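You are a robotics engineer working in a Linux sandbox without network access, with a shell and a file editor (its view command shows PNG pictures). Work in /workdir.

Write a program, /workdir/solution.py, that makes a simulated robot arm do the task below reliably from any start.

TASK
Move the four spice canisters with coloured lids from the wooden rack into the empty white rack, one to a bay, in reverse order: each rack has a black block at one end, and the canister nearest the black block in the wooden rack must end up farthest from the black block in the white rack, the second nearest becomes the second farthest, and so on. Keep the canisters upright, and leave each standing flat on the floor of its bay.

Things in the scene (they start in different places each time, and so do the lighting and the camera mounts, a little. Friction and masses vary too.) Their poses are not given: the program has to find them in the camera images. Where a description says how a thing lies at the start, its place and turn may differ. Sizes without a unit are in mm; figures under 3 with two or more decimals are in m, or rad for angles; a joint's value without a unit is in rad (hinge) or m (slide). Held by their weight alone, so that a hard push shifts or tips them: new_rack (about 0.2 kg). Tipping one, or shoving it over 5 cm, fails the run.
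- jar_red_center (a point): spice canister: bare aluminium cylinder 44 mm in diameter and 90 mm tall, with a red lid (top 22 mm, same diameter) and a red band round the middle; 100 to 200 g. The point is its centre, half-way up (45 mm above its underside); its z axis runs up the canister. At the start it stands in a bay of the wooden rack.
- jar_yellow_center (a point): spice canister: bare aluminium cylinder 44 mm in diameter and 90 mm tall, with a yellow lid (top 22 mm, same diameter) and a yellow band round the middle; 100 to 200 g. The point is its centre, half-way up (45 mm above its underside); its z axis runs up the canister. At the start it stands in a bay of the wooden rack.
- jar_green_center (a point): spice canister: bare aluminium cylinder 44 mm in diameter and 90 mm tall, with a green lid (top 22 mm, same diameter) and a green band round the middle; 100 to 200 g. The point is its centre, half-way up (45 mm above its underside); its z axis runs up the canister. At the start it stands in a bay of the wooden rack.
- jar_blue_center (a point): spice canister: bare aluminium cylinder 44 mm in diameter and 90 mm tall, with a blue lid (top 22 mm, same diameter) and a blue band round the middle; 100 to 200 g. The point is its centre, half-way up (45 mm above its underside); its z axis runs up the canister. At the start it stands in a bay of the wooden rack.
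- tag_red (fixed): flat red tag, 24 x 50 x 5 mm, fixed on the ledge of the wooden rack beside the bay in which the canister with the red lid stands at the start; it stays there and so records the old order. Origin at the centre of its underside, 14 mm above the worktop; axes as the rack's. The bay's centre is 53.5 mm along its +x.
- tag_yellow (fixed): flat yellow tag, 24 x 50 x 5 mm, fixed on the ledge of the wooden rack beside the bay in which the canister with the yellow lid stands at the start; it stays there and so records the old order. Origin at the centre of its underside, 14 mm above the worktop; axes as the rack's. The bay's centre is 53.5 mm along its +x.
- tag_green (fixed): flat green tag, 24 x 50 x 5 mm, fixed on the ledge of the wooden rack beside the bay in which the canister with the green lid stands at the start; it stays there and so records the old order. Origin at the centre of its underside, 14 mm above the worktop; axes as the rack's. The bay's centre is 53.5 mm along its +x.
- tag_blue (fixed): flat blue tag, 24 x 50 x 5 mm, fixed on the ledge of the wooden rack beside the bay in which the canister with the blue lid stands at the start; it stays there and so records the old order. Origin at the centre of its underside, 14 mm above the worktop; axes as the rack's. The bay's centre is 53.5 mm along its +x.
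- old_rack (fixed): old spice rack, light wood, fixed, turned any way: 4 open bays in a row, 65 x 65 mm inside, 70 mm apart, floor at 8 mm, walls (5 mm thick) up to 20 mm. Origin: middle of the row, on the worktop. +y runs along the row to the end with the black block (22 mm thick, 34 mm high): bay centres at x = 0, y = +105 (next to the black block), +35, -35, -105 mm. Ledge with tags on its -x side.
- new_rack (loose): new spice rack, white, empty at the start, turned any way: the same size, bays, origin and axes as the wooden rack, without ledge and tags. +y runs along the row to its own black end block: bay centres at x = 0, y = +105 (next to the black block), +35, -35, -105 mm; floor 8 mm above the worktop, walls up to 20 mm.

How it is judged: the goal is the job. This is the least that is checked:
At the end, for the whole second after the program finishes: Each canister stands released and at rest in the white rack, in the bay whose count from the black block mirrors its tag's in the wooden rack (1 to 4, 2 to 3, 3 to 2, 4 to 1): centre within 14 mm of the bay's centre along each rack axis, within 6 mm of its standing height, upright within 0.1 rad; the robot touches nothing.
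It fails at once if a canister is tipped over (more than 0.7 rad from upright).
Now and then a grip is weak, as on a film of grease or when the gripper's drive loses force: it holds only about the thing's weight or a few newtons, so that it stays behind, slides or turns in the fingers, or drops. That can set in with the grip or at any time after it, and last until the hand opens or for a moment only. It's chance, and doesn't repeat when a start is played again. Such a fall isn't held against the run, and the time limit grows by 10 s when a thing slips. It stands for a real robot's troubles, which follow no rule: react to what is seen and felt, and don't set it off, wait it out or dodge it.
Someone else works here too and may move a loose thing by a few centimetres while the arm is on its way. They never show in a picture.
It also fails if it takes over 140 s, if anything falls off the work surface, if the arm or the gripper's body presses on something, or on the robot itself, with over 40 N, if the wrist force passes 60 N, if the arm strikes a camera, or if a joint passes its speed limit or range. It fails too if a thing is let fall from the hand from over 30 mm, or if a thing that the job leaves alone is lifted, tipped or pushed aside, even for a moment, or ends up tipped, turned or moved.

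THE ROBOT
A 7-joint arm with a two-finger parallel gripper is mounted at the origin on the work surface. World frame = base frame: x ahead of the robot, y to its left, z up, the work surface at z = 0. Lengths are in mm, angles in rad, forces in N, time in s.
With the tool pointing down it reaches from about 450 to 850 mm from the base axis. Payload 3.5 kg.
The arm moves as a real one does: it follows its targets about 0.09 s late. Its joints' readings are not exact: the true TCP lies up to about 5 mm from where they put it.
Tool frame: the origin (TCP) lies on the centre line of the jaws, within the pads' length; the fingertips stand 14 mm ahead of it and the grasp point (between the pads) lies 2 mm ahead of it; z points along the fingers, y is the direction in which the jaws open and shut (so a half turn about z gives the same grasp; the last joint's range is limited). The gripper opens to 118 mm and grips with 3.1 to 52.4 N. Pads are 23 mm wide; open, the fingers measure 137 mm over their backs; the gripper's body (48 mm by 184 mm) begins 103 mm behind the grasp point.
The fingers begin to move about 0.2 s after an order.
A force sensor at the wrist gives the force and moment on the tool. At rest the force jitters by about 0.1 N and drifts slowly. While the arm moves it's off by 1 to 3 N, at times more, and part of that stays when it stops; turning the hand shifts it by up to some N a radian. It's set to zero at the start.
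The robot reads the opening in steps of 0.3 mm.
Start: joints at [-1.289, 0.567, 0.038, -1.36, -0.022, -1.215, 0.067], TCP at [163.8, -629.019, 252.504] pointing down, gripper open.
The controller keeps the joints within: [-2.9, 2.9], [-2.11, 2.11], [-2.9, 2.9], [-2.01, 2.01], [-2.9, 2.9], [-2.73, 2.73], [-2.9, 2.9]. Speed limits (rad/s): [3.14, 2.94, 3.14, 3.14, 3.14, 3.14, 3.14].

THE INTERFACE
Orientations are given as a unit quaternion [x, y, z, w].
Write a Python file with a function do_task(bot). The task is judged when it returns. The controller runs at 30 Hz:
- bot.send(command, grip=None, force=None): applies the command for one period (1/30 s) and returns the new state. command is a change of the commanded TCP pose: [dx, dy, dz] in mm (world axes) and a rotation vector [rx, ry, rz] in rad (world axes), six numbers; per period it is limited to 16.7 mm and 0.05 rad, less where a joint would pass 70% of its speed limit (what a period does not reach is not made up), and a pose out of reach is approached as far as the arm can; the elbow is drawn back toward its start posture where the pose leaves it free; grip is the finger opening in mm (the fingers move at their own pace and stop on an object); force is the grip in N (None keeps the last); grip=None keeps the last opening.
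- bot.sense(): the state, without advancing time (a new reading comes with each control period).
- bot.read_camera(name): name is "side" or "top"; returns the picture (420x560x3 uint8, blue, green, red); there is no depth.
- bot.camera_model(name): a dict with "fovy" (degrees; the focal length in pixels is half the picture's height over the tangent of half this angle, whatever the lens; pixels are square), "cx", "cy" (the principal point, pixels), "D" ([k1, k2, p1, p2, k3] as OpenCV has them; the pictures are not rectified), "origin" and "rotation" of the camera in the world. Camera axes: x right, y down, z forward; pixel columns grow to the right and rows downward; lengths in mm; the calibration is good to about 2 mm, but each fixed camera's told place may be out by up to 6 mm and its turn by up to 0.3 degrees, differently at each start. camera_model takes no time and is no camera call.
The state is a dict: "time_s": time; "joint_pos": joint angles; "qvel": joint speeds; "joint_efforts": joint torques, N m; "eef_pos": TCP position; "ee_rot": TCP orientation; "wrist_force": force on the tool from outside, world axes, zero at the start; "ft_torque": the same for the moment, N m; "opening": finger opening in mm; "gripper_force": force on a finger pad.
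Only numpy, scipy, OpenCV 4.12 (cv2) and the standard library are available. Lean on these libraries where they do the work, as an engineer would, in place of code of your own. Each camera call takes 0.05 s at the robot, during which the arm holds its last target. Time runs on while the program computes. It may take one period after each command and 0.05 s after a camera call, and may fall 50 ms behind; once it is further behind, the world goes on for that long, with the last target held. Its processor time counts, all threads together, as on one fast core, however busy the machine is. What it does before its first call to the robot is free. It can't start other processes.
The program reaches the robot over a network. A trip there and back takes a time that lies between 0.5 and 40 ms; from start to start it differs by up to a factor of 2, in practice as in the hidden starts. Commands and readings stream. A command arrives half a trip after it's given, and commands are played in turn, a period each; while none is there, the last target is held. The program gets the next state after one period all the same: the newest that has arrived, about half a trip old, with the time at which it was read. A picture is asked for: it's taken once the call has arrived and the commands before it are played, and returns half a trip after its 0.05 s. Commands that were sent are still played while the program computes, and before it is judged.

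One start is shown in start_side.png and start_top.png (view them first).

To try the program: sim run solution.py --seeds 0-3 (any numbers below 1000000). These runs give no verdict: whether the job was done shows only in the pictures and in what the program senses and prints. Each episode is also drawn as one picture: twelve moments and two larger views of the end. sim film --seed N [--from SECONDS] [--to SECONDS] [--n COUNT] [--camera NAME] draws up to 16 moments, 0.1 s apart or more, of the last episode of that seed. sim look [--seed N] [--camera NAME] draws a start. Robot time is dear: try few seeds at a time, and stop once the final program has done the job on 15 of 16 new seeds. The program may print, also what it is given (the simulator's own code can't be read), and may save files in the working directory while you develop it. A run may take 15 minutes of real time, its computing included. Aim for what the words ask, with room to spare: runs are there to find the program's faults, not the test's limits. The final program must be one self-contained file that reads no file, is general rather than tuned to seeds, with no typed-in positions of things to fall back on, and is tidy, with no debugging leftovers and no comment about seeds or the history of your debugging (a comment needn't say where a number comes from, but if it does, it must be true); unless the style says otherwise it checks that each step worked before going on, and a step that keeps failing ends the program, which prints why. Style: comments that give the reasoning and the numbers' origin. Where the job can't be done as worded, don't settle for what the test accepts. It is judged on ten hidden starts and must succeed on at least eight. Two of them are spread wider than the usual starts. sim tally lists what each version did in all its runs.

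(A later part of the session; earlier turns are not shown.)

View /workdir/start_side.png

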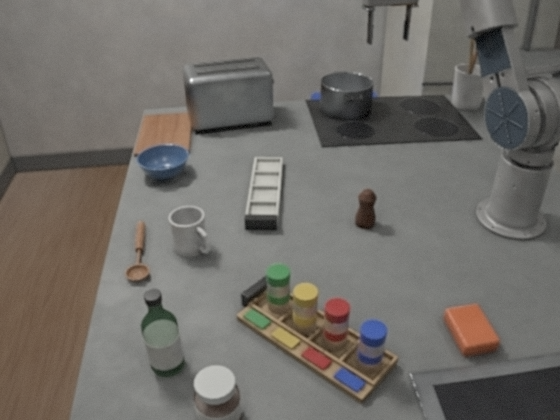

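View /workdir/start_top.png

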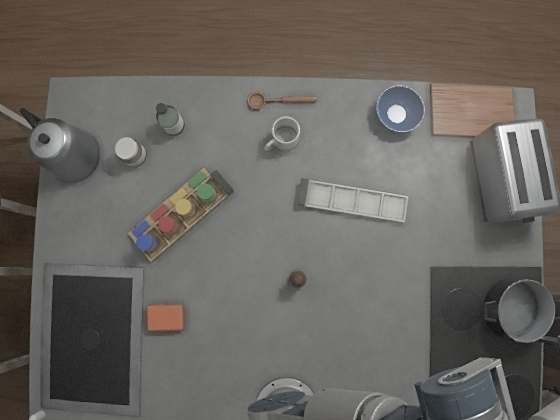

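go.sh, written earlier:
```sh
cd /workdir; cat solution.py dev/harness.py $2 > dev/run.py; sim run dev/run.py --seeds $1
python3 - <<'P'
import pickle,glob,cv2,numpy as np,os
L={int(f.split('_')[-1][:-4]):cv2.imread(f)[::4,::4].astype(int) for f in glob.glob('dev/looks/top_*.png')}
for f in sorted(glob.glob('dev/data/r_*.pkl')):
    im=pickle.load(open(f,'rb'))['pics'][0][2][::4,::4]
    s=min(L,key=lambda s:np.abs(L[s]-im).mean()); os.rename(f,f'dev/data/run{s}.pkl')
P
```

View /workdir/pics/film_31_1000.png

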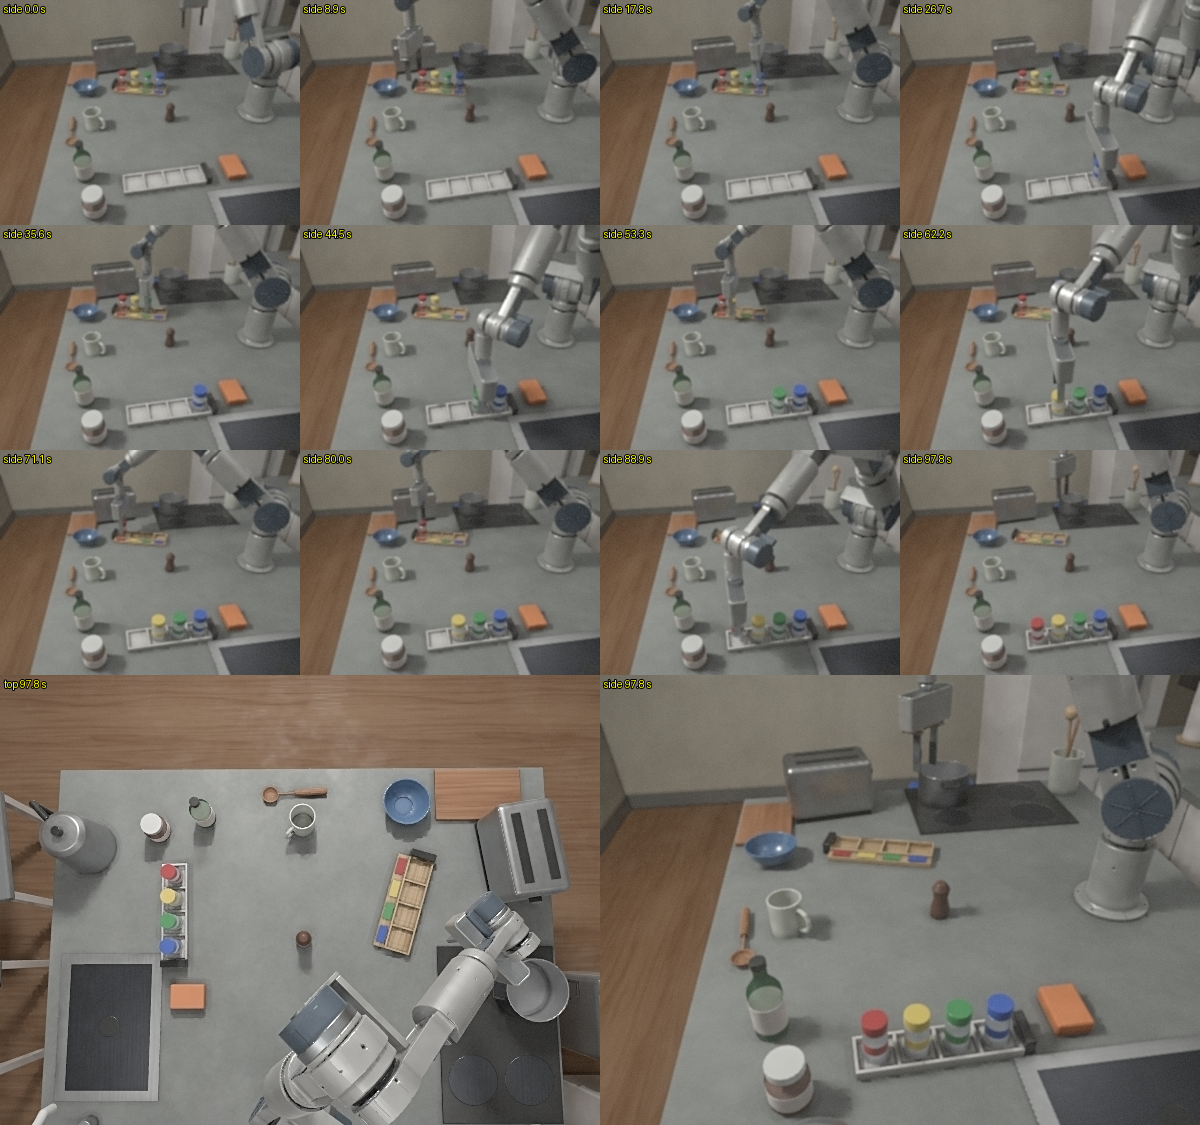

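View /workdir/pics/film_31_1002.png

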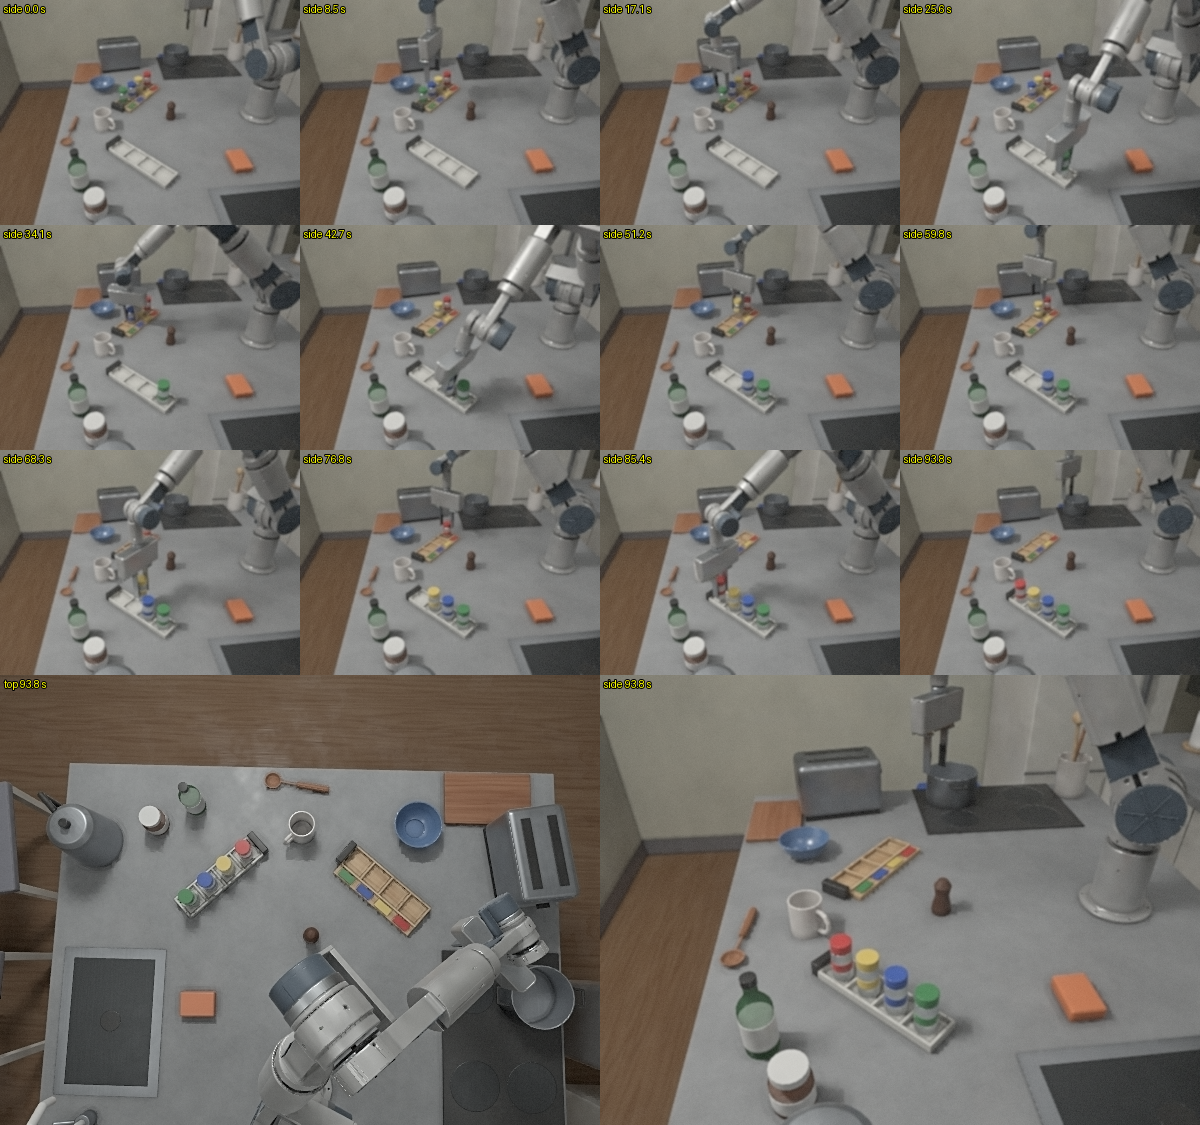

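```bash
cd /workdir && sim film --seed 1000 --from 67 --to 73 --n 12 --camera side; sim film --seed 1002 --from 49.5 --to 55 --n 12 --camera side
```

View /workdir/pics/film_31_1003.png

View /workdir/pics/film_31_1001.png

```text
picture: /workdir/pics/part_2_1000.png
picture: /workdir/pics/part_3_1002.png
```

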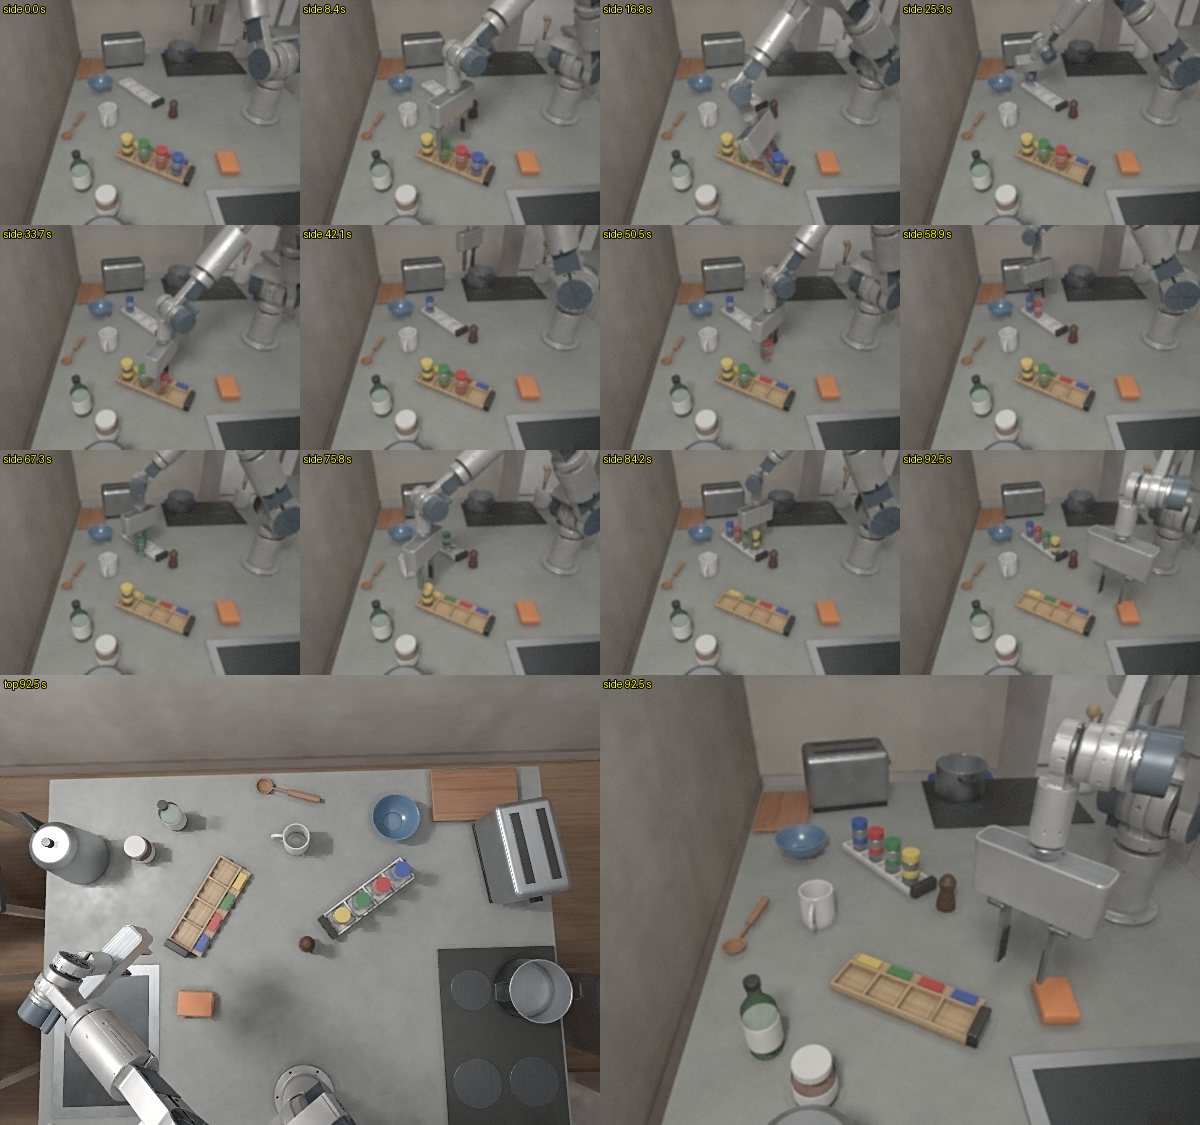

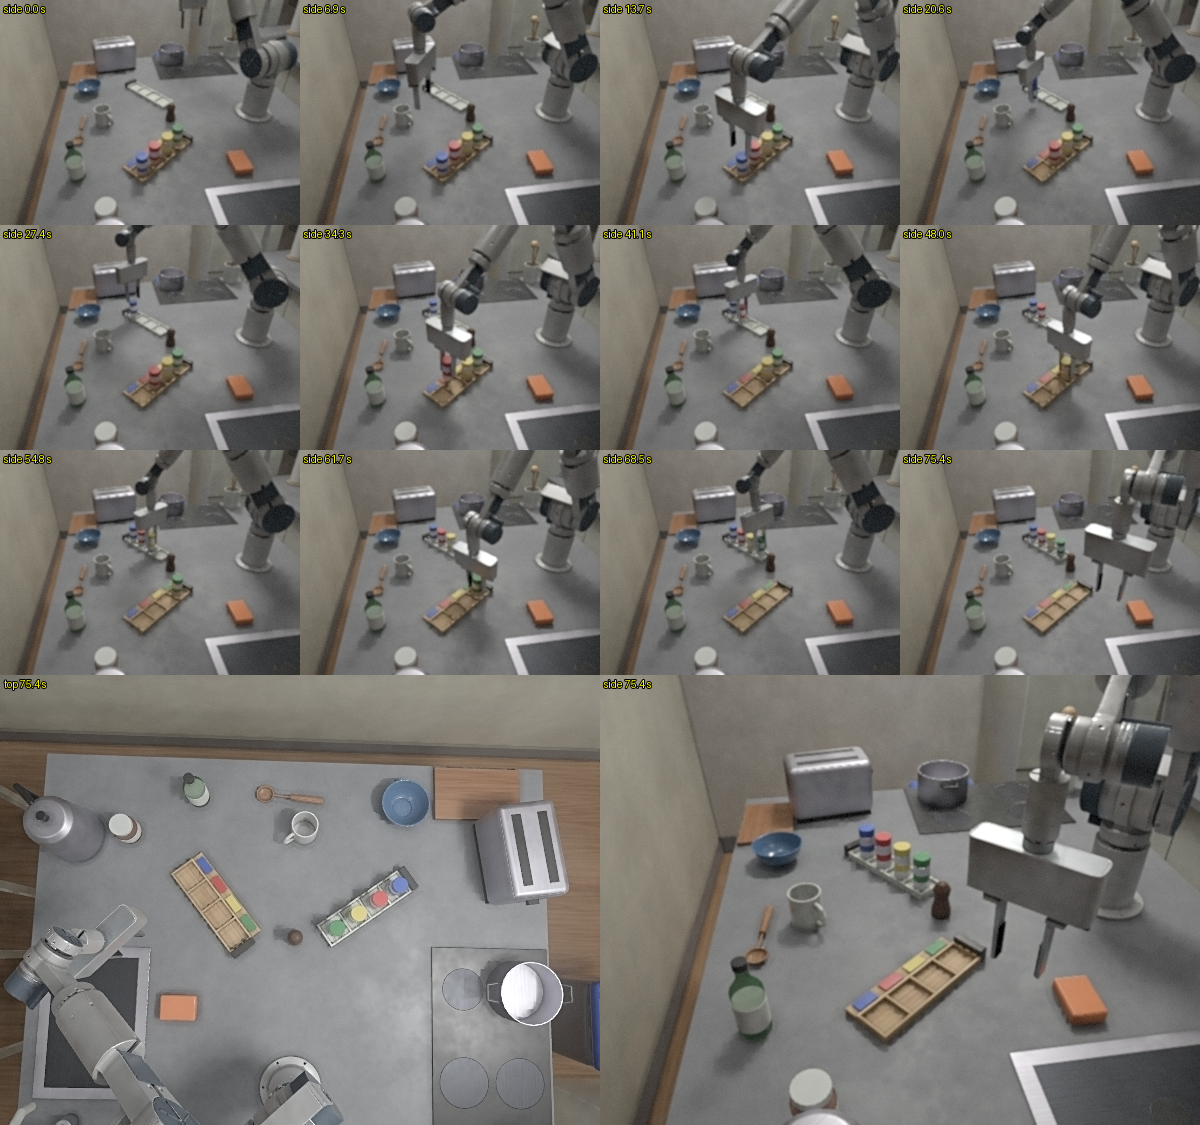

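View /workdir/pics/part_2_1000.png

View /workdir/pics/part_3_1002.png

```bash
cd /workdir && sim film --seed 1003 --from 33.5 --to 38 --n 12 --camera side; sim tally | tail -2
```

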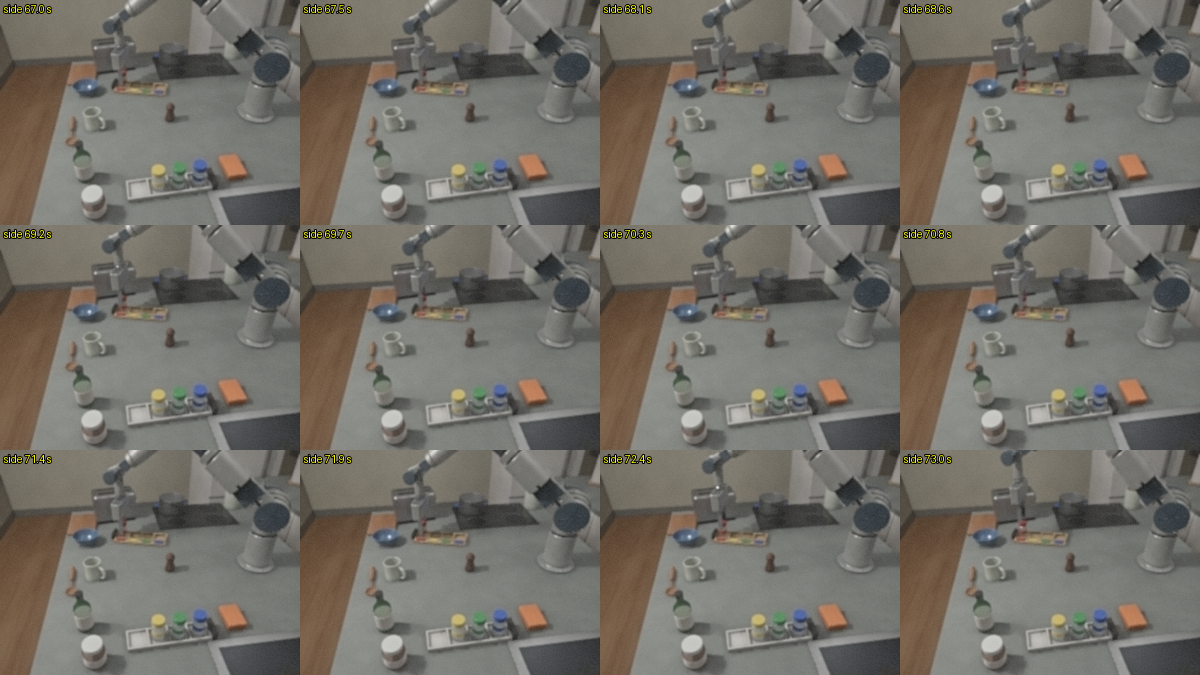

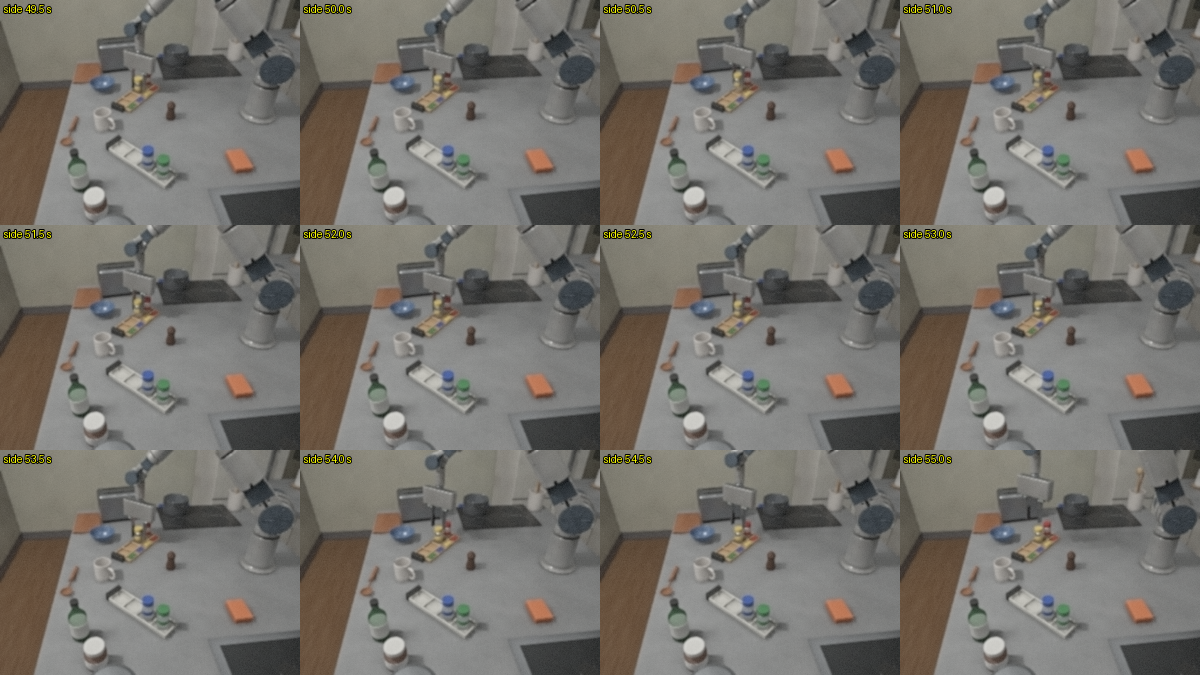

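```text
picture: /workdir/pics/part_4_1003.png
version 8, dev/run.py: 1 runs, on seeds 6; peak wrist force 28 N, highest fall 13 mm, largest shift of a thing to be left alone 0 mm
version 9, solution.py as it stands: 4 runs, on seeds 1000-1003; peak wrist force 30 N, highest fall 0 mm, largest shift of a thing to be left alone 0 mm
```

```bash
cd /workdir && sim film --seed 1003 --from 34.3 --to 36.7 --n 16 --camera side; sim film --seed 1002 --from 49.6 --to 52 --n 16 --camera side;sim film --seed 1000 --from 67 --to 69.4 --n 16 --camera side; cat dev/go.sh; ls dev; cat dev/harness.py 2>/dev/null | head -80
```

```text
picture: /workdir/pics/part_5_1003.png
picture: /workdir/pics/part_6_1002.png
picture: /workdir/pics/part_7_1000.png
cd /workdir; cat solution.py dev/harness.py $2 > dev/run.py; sim run dev/run.py --seeds $1
python3 - <<'P'
import pickle,glob,cv2,numpy as np,os
L={int(f.split('_')[-1][:-4]):cv2.imread(f)[::4,::4].astype(int) for f in glob.glob('dev/looks/top_*.png')}
for f in sorted(glob.glob('dev/data/r_*.pkl')):
    im=pickle.load(open(f,'rb'))['pics'][0][2][::4,::4]
    s=min(L,key=lambda s:np.abs(L[s]-im).mean()); os.rename(f,f'dev/data/run{s}.pkl')
P
an.py
data
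fault.py
faults.json
fitpad.py
go.sh
harness.py
ik.py
kin.py
looks
lv.py
m_side.png
m_top.png
mk.py
name.py
out.txt
probe.py
probe2.py
run.py
t1.py
t2.py
t3.py
t4.py
t5.py
t6.py
t7.py
t8.py
t9.py
tr.py
trk.py
trv.py
v.py
vis.py
z.png
z.py
z2.png

import pickle as _pk, time as _t, builtins as _b
_do=do_task
class _Rec:
    def __init__(s,bot): s.bot=bot; s.log=[]; s.pics=[]; s.ev=[]
    def send(s,*a):
        st=s.bot.send(*a); s.log.append((st,np.array(a[0]),a[1])); return st
    def sense(s): return s.bot.sense()
    def camera_model(s,n): return s.bot.camera_model(n)
    def read_camera(s,n):
        im=s.bot.read_camera(n); s.pics.append((n,s.bot.sense(),im)); return im
def do_task(bot):
    r=_Rec(bot); np.set_printoptions(precision=2,suppress=True,linewidth=200); keep={}
    T=lambda:'%6.1f'%bot.sense()['time_s']
    def spy(o,name,fmt):
        f=getattr(o,name) if not isinstance(o,dict) else o[name]
        def g(*a,**k):
            n=len(r.pics); v=f(*a,**k); m=fmt(a,v)
            if m: _b.print(T(),name,m)
            return v
        (o.__setitem__ if isinstance(o,dict) else lambda n,g:setattr(o,n,g))(name,g)
    def rec(kind,*a): r.ev.append((kind,len(r.pics),len(r.log),_pk.loads(_pk.dumps(a))))
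    def adj(a,v):
        keep['scene']=a[0]; sd=a[0].cameras[1]
        return a[1] and (v,[(sd.project(p+Arm.error_at(p,v))-px).round(2).tolist() for p,px in a[1]])
    spy(Scene,'adjust',adj)
    def jm(a,v):
        rec('jar',a[2],a[3]); p=a[4].measured(); H=HandShape(p[:3],hand_rotation(p),a[4].state['opening'],a[1].camera); px,l=sight_jar(a[1],a[2],a[3],45,[H.near_finger,H.body,*a[0].jars_before(a[1],a[2],a[3])]); return 'f%.0f %s %s %.2f'%(a[4].state['gripper_force'],a[2],((px-a[1].camera.project(a[3]))*a[1].camera.pixel_size(a[3])).round(1),l)
    spy(Scene,'jar_miss',jm)
    spy(Scene,'track_rack',lambda a,v:rec('rack',a[0].rack) or v and '%s %s'%(v,np.array([wall_contrast(p,a[0].rack) for p in a[1]])))
    spy(Scene,'locate_jar',lambda a,v:'%s off bay %s'%(a[2],to_rack(a[0].rack,a[0].lids[a[2]][:2])-to_rack(a[0].rack,a[0].bay(a[2]))))
    spy(Arm,'feel_down',lambda a,v:str(v))
    spy(globals(),'plan_carry',lambda a,v:'%s h%d z%d tilt %.2f'%(a[1],v[0],v[1][0,2]-v[0],v[1][0,4]))
    try: _do(r)
    finally:
        _b.print(T(),'end')
        _pk.dump(dict(log=r.log,pics=r.pics,ev=r.ev,cams=[(c.K,c.D,c.origin,c.R) for c in keep['scene'].cameras],models=keep['scene'].models),open('/workdir/dev/data/r_%d.pkl'%int(_t.time()*1000),'wb'))
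```

View /workdir/pics/part_5_1003.png

```bash
cd /workdir && python - <<'E'
import cv2,numpy as np
rows=[]
for f,(x,y) in (('part_5_1003',(162,150)),('part_6_1002',(138,80)),('part_7_1000',(122,72))):
    im=cv2.imread(f'pics/{f}.png'); print(im.shape)
    t=[im[r*225+y-35:r*225+y+30,c*300+x-16:c*300+x+16] for r in range(4) for c in range(4)]
    rows.append(np.hstack(t))
cv2.imwrite('dev/z.png',cv2.resize(np.vstack(rows),None,fx=3.6,fy=3.6,interpolation=cv2.INTER_CUBIC))
E
```

View /workdir/dev/z.png

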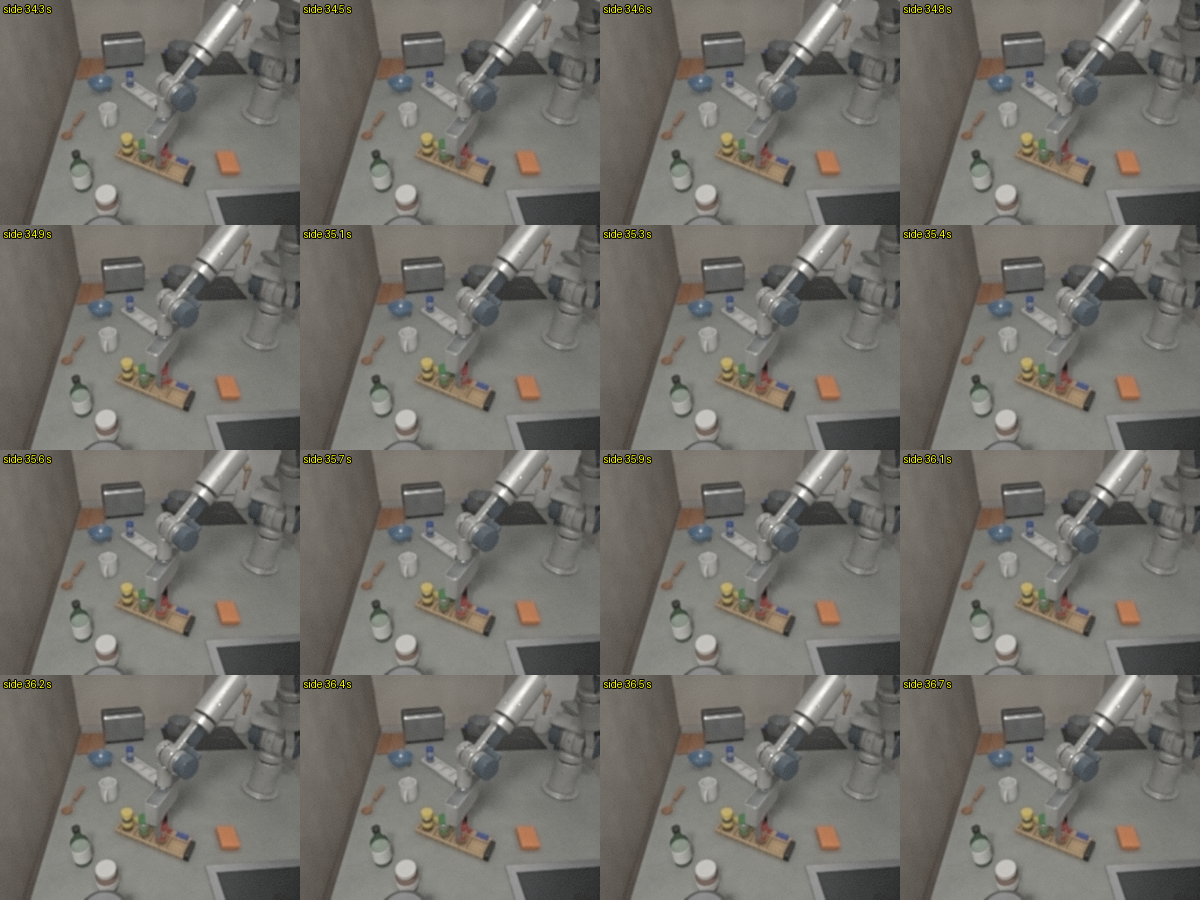

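```text
(900, 1200, 3)
(900, 1200, 3)
(900, 1200, 3)
```

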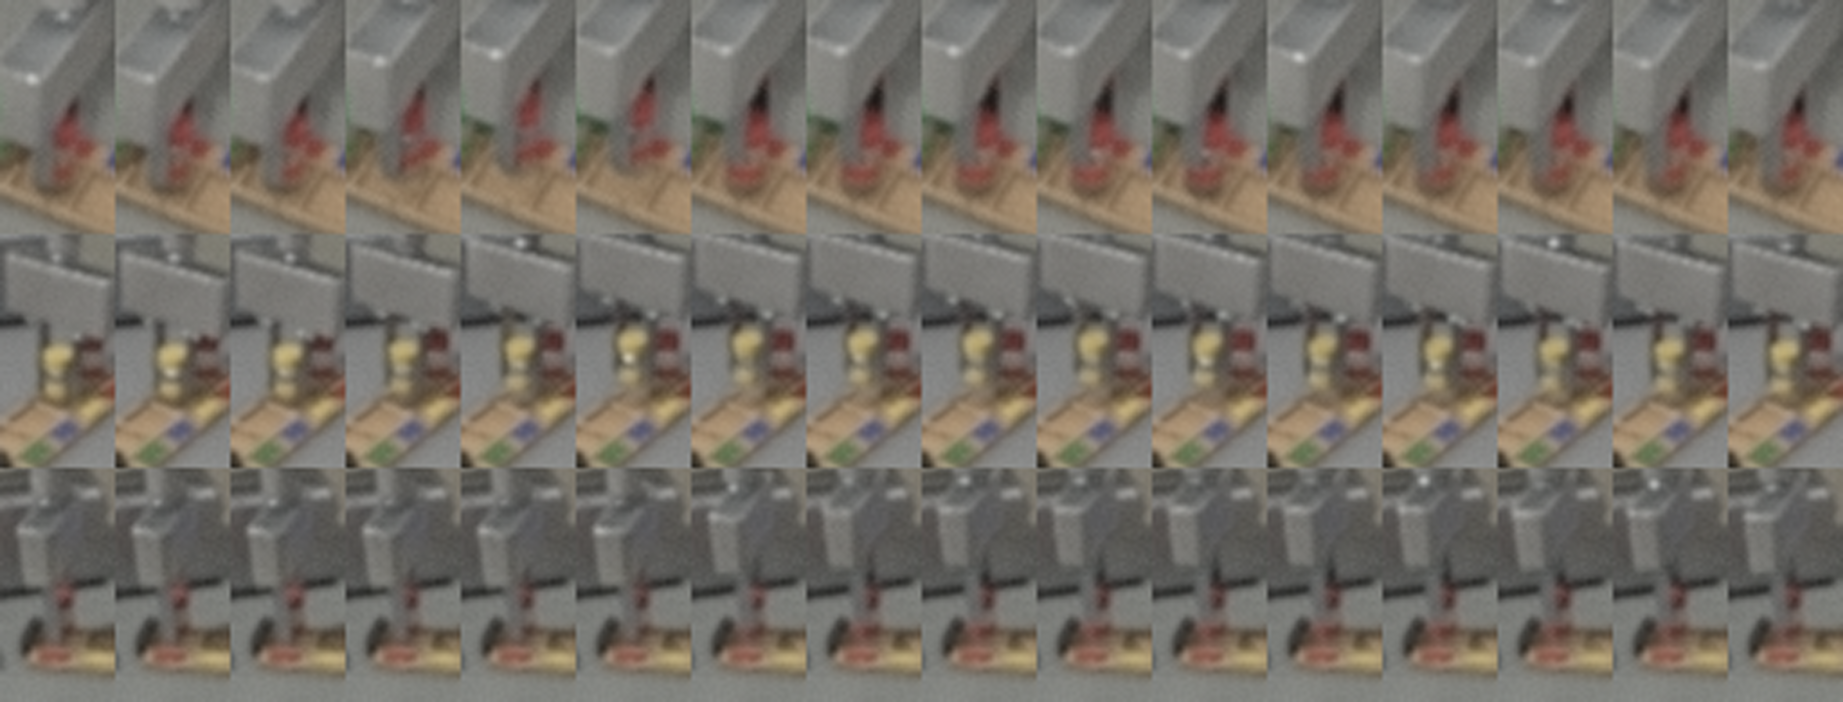

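```bash
cd /workdir && sim run solution.py --seeds 1004-1009
```

```text
seed 1004: ran (74.64 s, 1.99 s of it while the program computed)
  peaks (forces smoothed over 0.04 s; joint_speed as a share of its limit): {'wrist_N': 27.29, 'joint_speed': 0.56}; upsets: ['new_rack was moved 32 mm at 2.8 s']
  printed:
    Order from the block in the wooden rack: yellow, red, green, blue
    The white rack has moved by 33 mm.
    All four canisters stand in their bays, within 3.2 mm of the centres.
seed 1005: ran (74.08 s, 1.81 s of it while the program computed)
  peaks (forces smoothed over 0.04 s; joint_speed as a share of its limit): {'wrist_N': 29.92, 'joint_speed': 0.46}
  printed:
    Order from the block in the wooden rack: yellow, blue, red, green
    All four canisters stand in their bays, within 1.9 mm of the centres.
seed 1006: ran (73.17 s, 1.87 s of it while the program computed)
  peaks (forces smoothed over 0.04 s; joint_speed as a share of its limit): {'wrist_N': 24.02, 'joint_speed': 0.38}; upsets: ['new_rack was moved 27 mm at 3.7 s']
  printed:
    Order from the block in the wooden rack: green, blue, yellow, red
    The white rack has moved by 27 mm.
    All four canisters stand in their bays, within 1.7 mm of the centres.
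seed 1007: ran (74.8 s, 1.85 s of it while the program computed)
  peaks (forces smoothed over 0.04 s; joint_speed as a share of its limit): {'wrist_N': 27.52, 'joint_speed': 0.36}; upsets: ['new_rack was moved 19 mm at 3.5 s']
  printed:
    Order from the block in the wooden rack: yellow, green, blue, red
    The white rack has moved by 19 mm.
    All four canisters stand in their bays, within 1.9 mm of the centres.
seed 1008: ran (80.77 s, 1.84 s of it while the program computed)
  peaks (forces smoothed over 0.04 s; joint_speed as a share of its limit): {'wrist_N': 24.5, 'joint_speed': 0.39}; upsets: ['new_rack was moved 19 mm at 3.8 s']
  printed:
    Order from the block in the wooden rack: green, red, yellow, blue
    The white rack has moved by 19 mm.
    All four canisters stand in their bays, within 2.1 mm of the centres.
seed 1009: ran (75.56 s, 1.88 s of it while the program computed)
  peaks (forces smoothed over 0.04 s; joint_speed as a share of its limit): {'wrist_N': 16.92, 'joint_speed': 0.55}; upsets: ['new_rack was moved 32 mm at 2.7 s']
  printed:
    Order from the block in the wooden rack: blue, yellow, red, green
    The white rack has moved by 32 mm.
    All four canisters stand in their bays, within 0.6 mm of the centres.
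seed 1004 drawn, picture: /workdir/pics/film_37_1004.png
seed 1005 drawn, picture: /workdir/pics/film_37_1005.png
seed 1006 drawn, picture: /workdir/pics/film_37_1006.png
seed 1007 drawn, picture: /workdir/pics/film_37_1007.png
seed 1008 drawn, picture: /workdir/pics/film_37_1008.png
seed 1009 drawn, picture: /workdir/pics/film_37_1009.png
6 run
```

```bash
cd /workdir && sim run solution.py --seeds 1010-1015; sim tally | tail -1; python - <<'E'
import cv2,glob,numpy as np
for name,seeds in (('z',range(1004,1010)),('z2',range(1010,1016))):
    t=[]
    for s in seeds:
        im=cv2.imread(glob.glob(f'pics/film_*_{s}.png')[0])
        a=np.hstack([im[790:1010,130:480],im[800:1110,740:1090][:310]  ][:1])
        a=cv2.resize(a,None,fx=1.7,fy=1.7,interpolation=cv2.INTER_CUBIC)
        b=cv2.resize(im[780:1125,690:1125],(595,472))
        a=np.vstack([a,b]); cv2.putText(a,str(s),(5,25),0,0.9,(0,255,255),2); t.append(a)
    cv2.imwrite(f'dev/{name}.png',np.vstack([np.hstack(t[:3]),np.hstack(t[3:])]))
E
```

View /workdir/dev/z.png

View /workdir/dev/z2.png

```text
seed 1010: ran (80.29 s, 1.77 s of it while the program computed)
  peaks (forces smoothed over 0.04 s; joint_speed as a share of its limit): {'wrist_N': 32.3, 'joint_speed': 0.54}
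  printed:
    Order from the block in the wooden rack: yellow, red, green, blue
    All four canisters stand in their bays, within 2.5 mm of the centres.
seed 1011: ran (81.62 s, 1.9 s of it while the program computed)
  peaks (forces smoothed over 0.04 s; joint_speed as a share of its limit): {'wrist_N': 27.49, 'joint_speed': 0.38}; upsets: ['new_rack was moved 32 mm at 4.0 s']
  printed:
    Order from the block in the wooden rack: blue, red, yellow, green
    The white rack has moved by 32 mm.
    All four canisters stand in their bays, within 7.0 mm of the centres.
seed 1012: ran (76.88 s, 2.01 s of it while the program computed)
  peaks (forces smoothed over 0.04 s; joint_speed as a share of its limit): {'wrist_N': 27.11, 'joint_speed': 0.55}
  printed:
    Order from the block in the wooden rack: blue, red, green, yellow
    All four canisters stand in their bays, within 2.5 mm of the centres.
seed 1013: ran (74.25 s, 1.82 s of it while the program computed)
  peaks (forces smoothed over 0.04 s; joint_speed as a share of its limit): {'wrist_N': 20.01, 'joint_speed': 0.54}; upsets: ['new_rack was moved 30 mm at 2.9 s']
  printed:
    Order from the block in the wooden rack: yellow, red, green, blue
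    The white rack has moved by 30 mm.
    All four canisters stand in their bays, within 4.6 mm of the centres.
seed 1014: ran (77.34 s, 1.66 s of it while the program computed)
  peaks (forces smoothed over 0.04 s; joint_speed as a share of its limit): {'wrist_N': 23.04, 'joint_speed': 0.37}
  printed:
    Order from the block in the wooden rack: blue, yellow, red, green
    All four canisters stand in their bays, within 2.2 mm of the centres.
seed 1015: ran (77.68 s, 1.78 s of it while the program computed)
  peaks (forces smoothed over 0.04 s; joint_speed as a share of its limit): {'wrist_N': 24.77, 'joint_speed': 0.39}; upsets: ['new_rack was moved 29 mm at 4.0 s']
  printed:
    Order from the block in the wooden rack: blue, yellow, green, red
    The white rack has moved by 29 mm.
    All four canisters stand in their bays, within 1.9 mm of the centres.
seed 1010 drawn, picture: /workdir/pics/film_43_1010.png
seed 1011 drawn, picture: /workdir/pics/film_43_1011.png
seed 1012 drawn, picture: /workdir/pics/film_43_1012.png
seed 1013 drawn, picture: /workdir/pics/film_43_1013.png
seed 1014 drawn, picture: /workdir/pics/film_43_1014.png
seed 1015 drawn, picture: /workdir/pics/film_43_1015.png
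6 run
version 9, solution.py as it stands: 16 runs, on seeds 1000-1015; peak wrist force 32 N, highest fall 0 mm, largest shift of a thing to be left alone 0 mm
```

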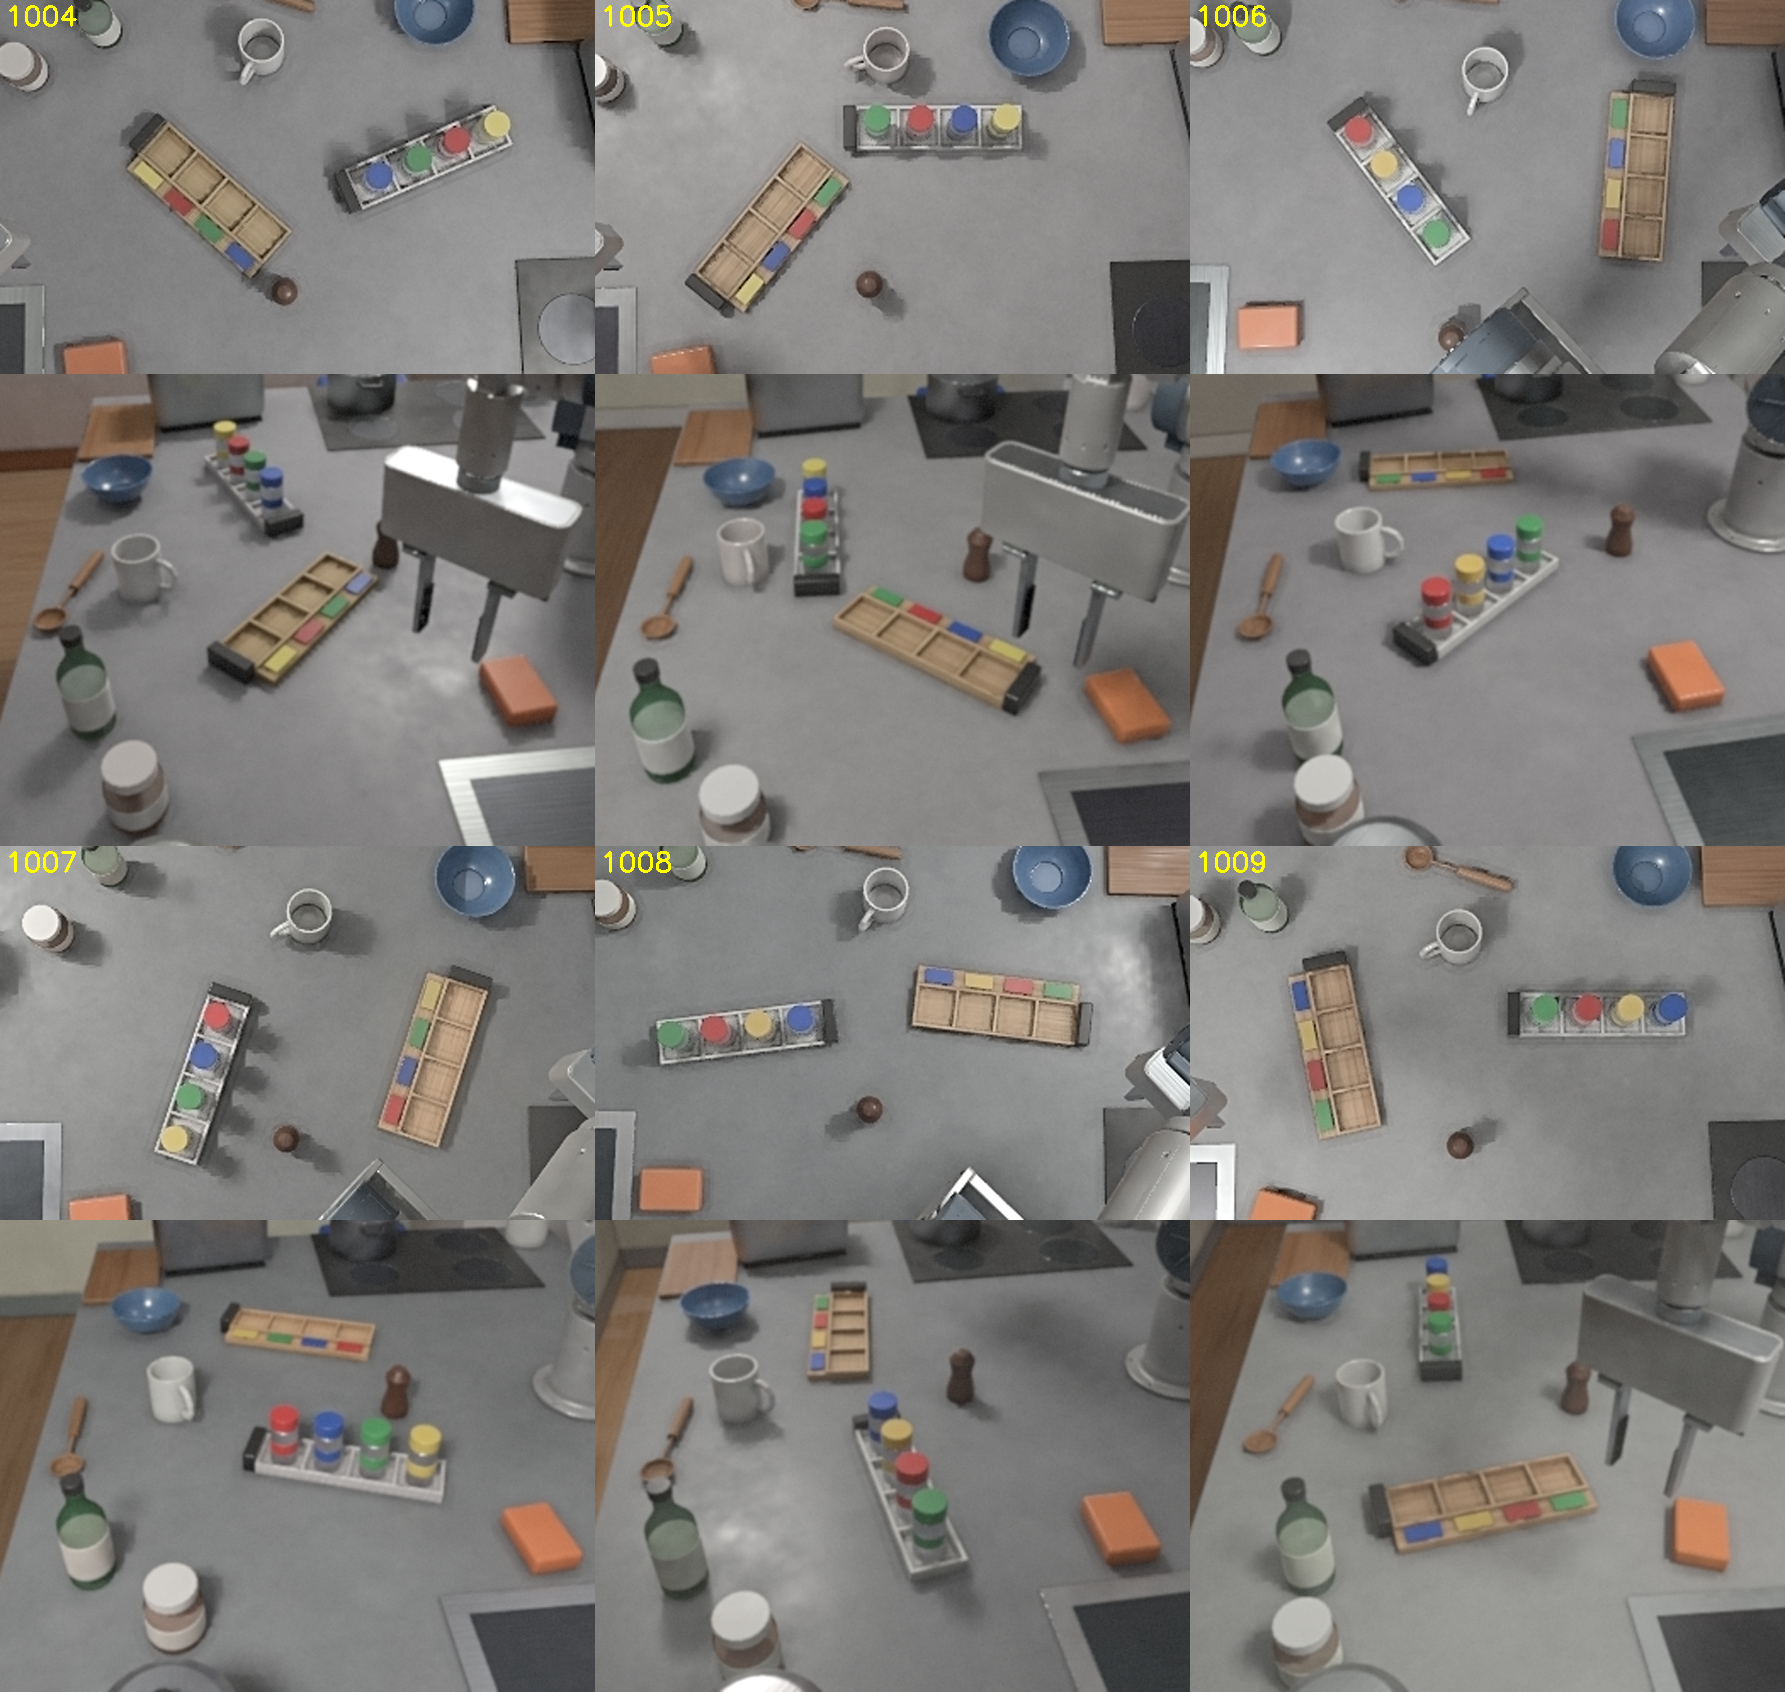

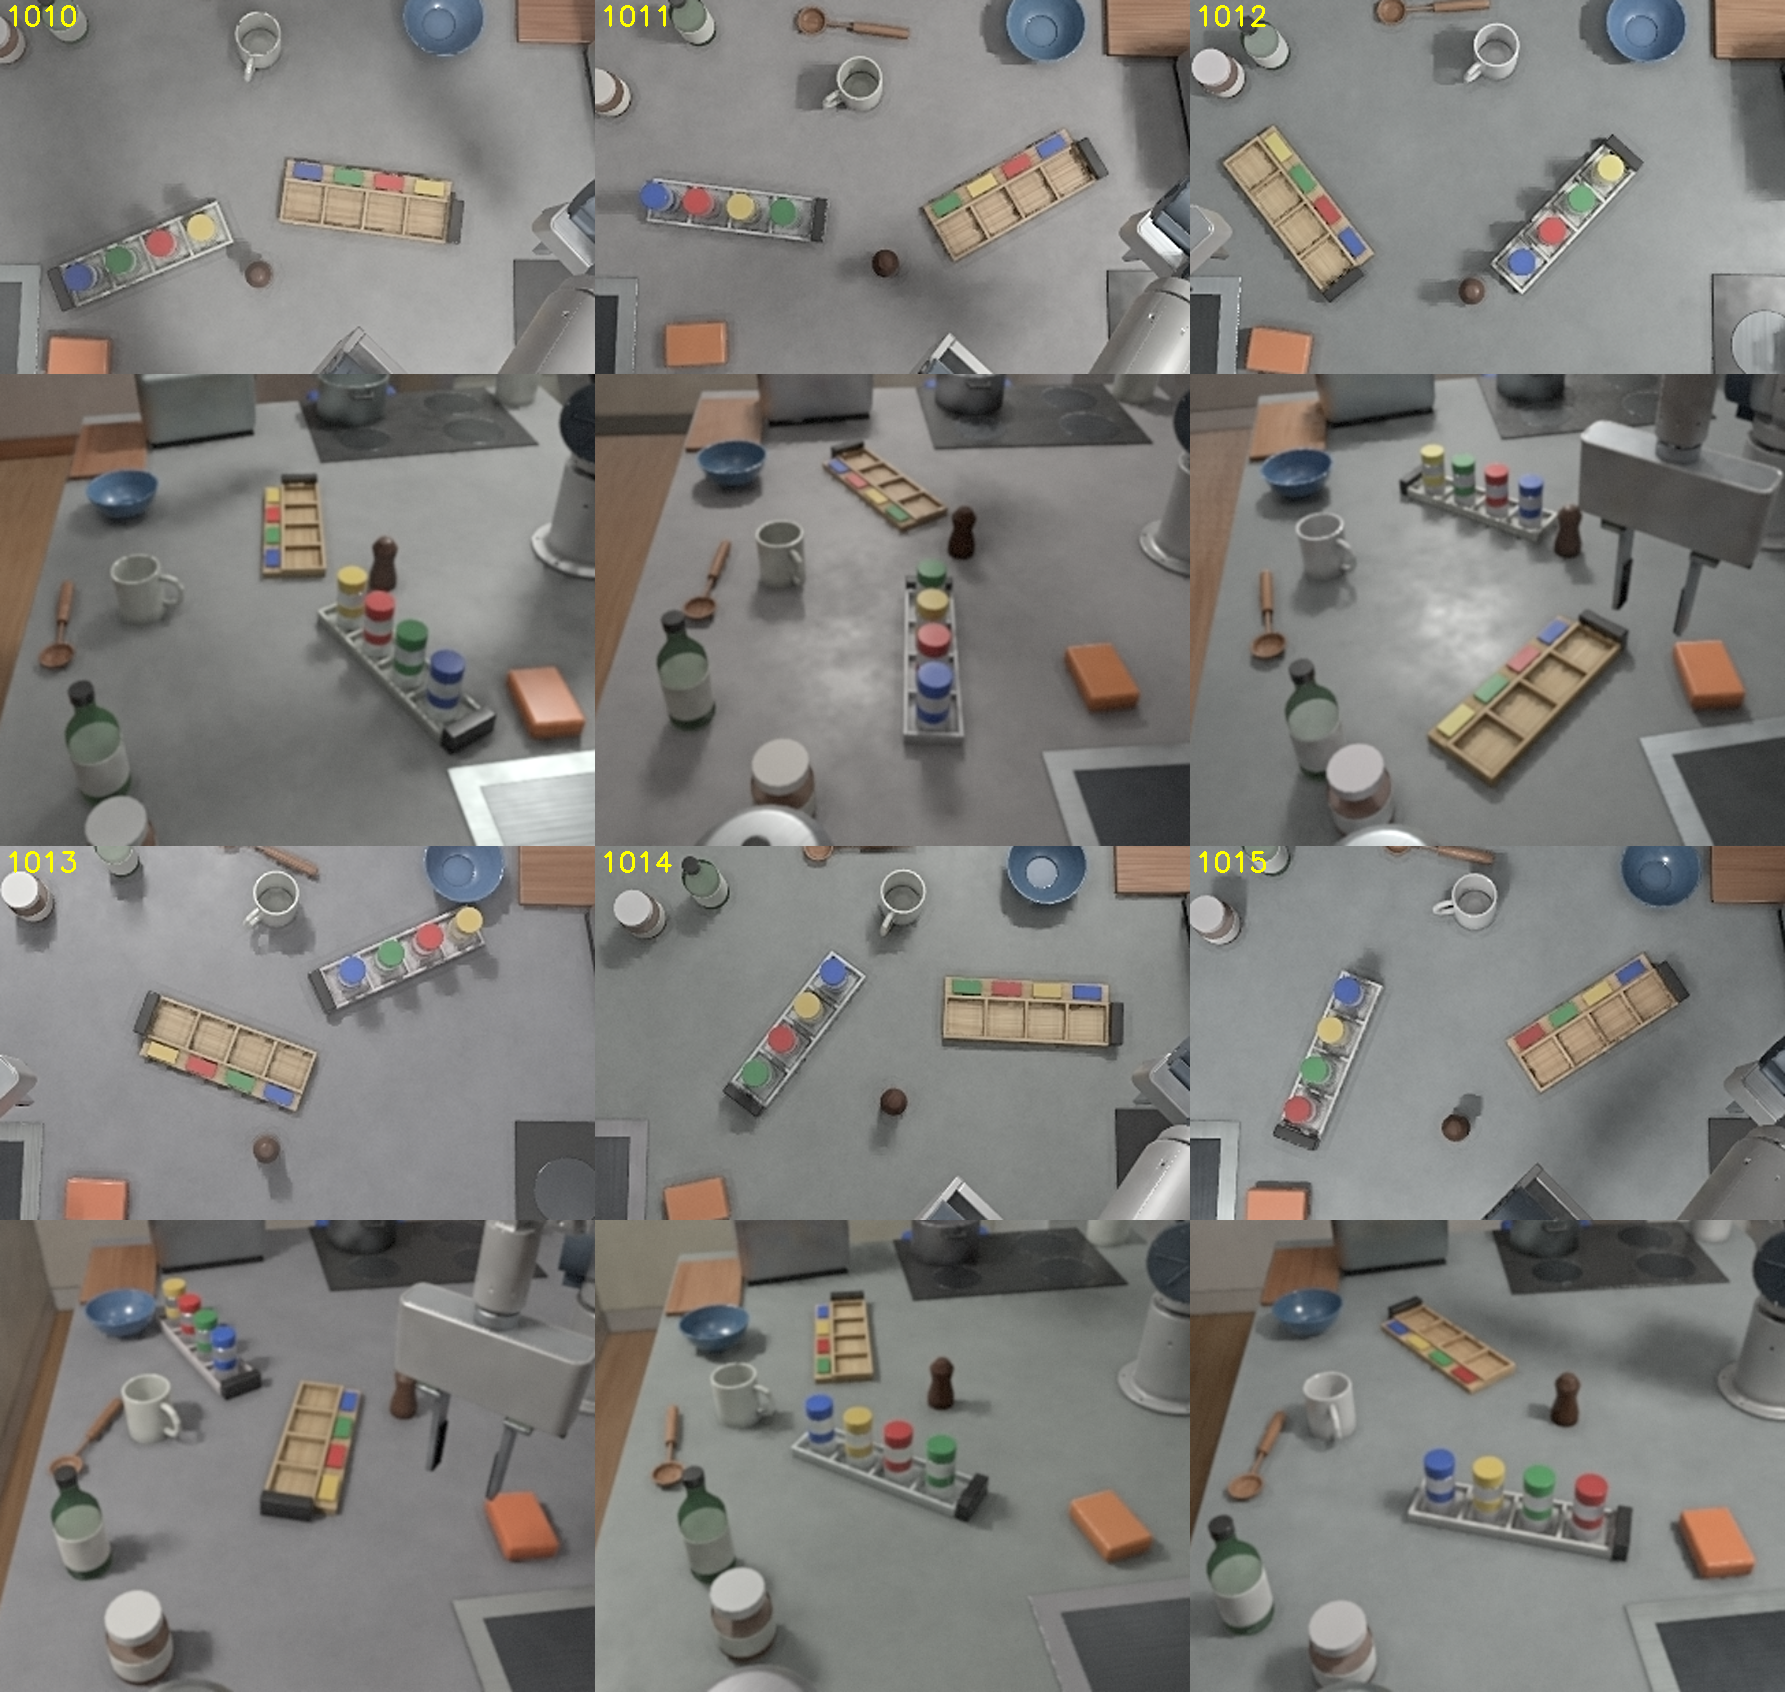

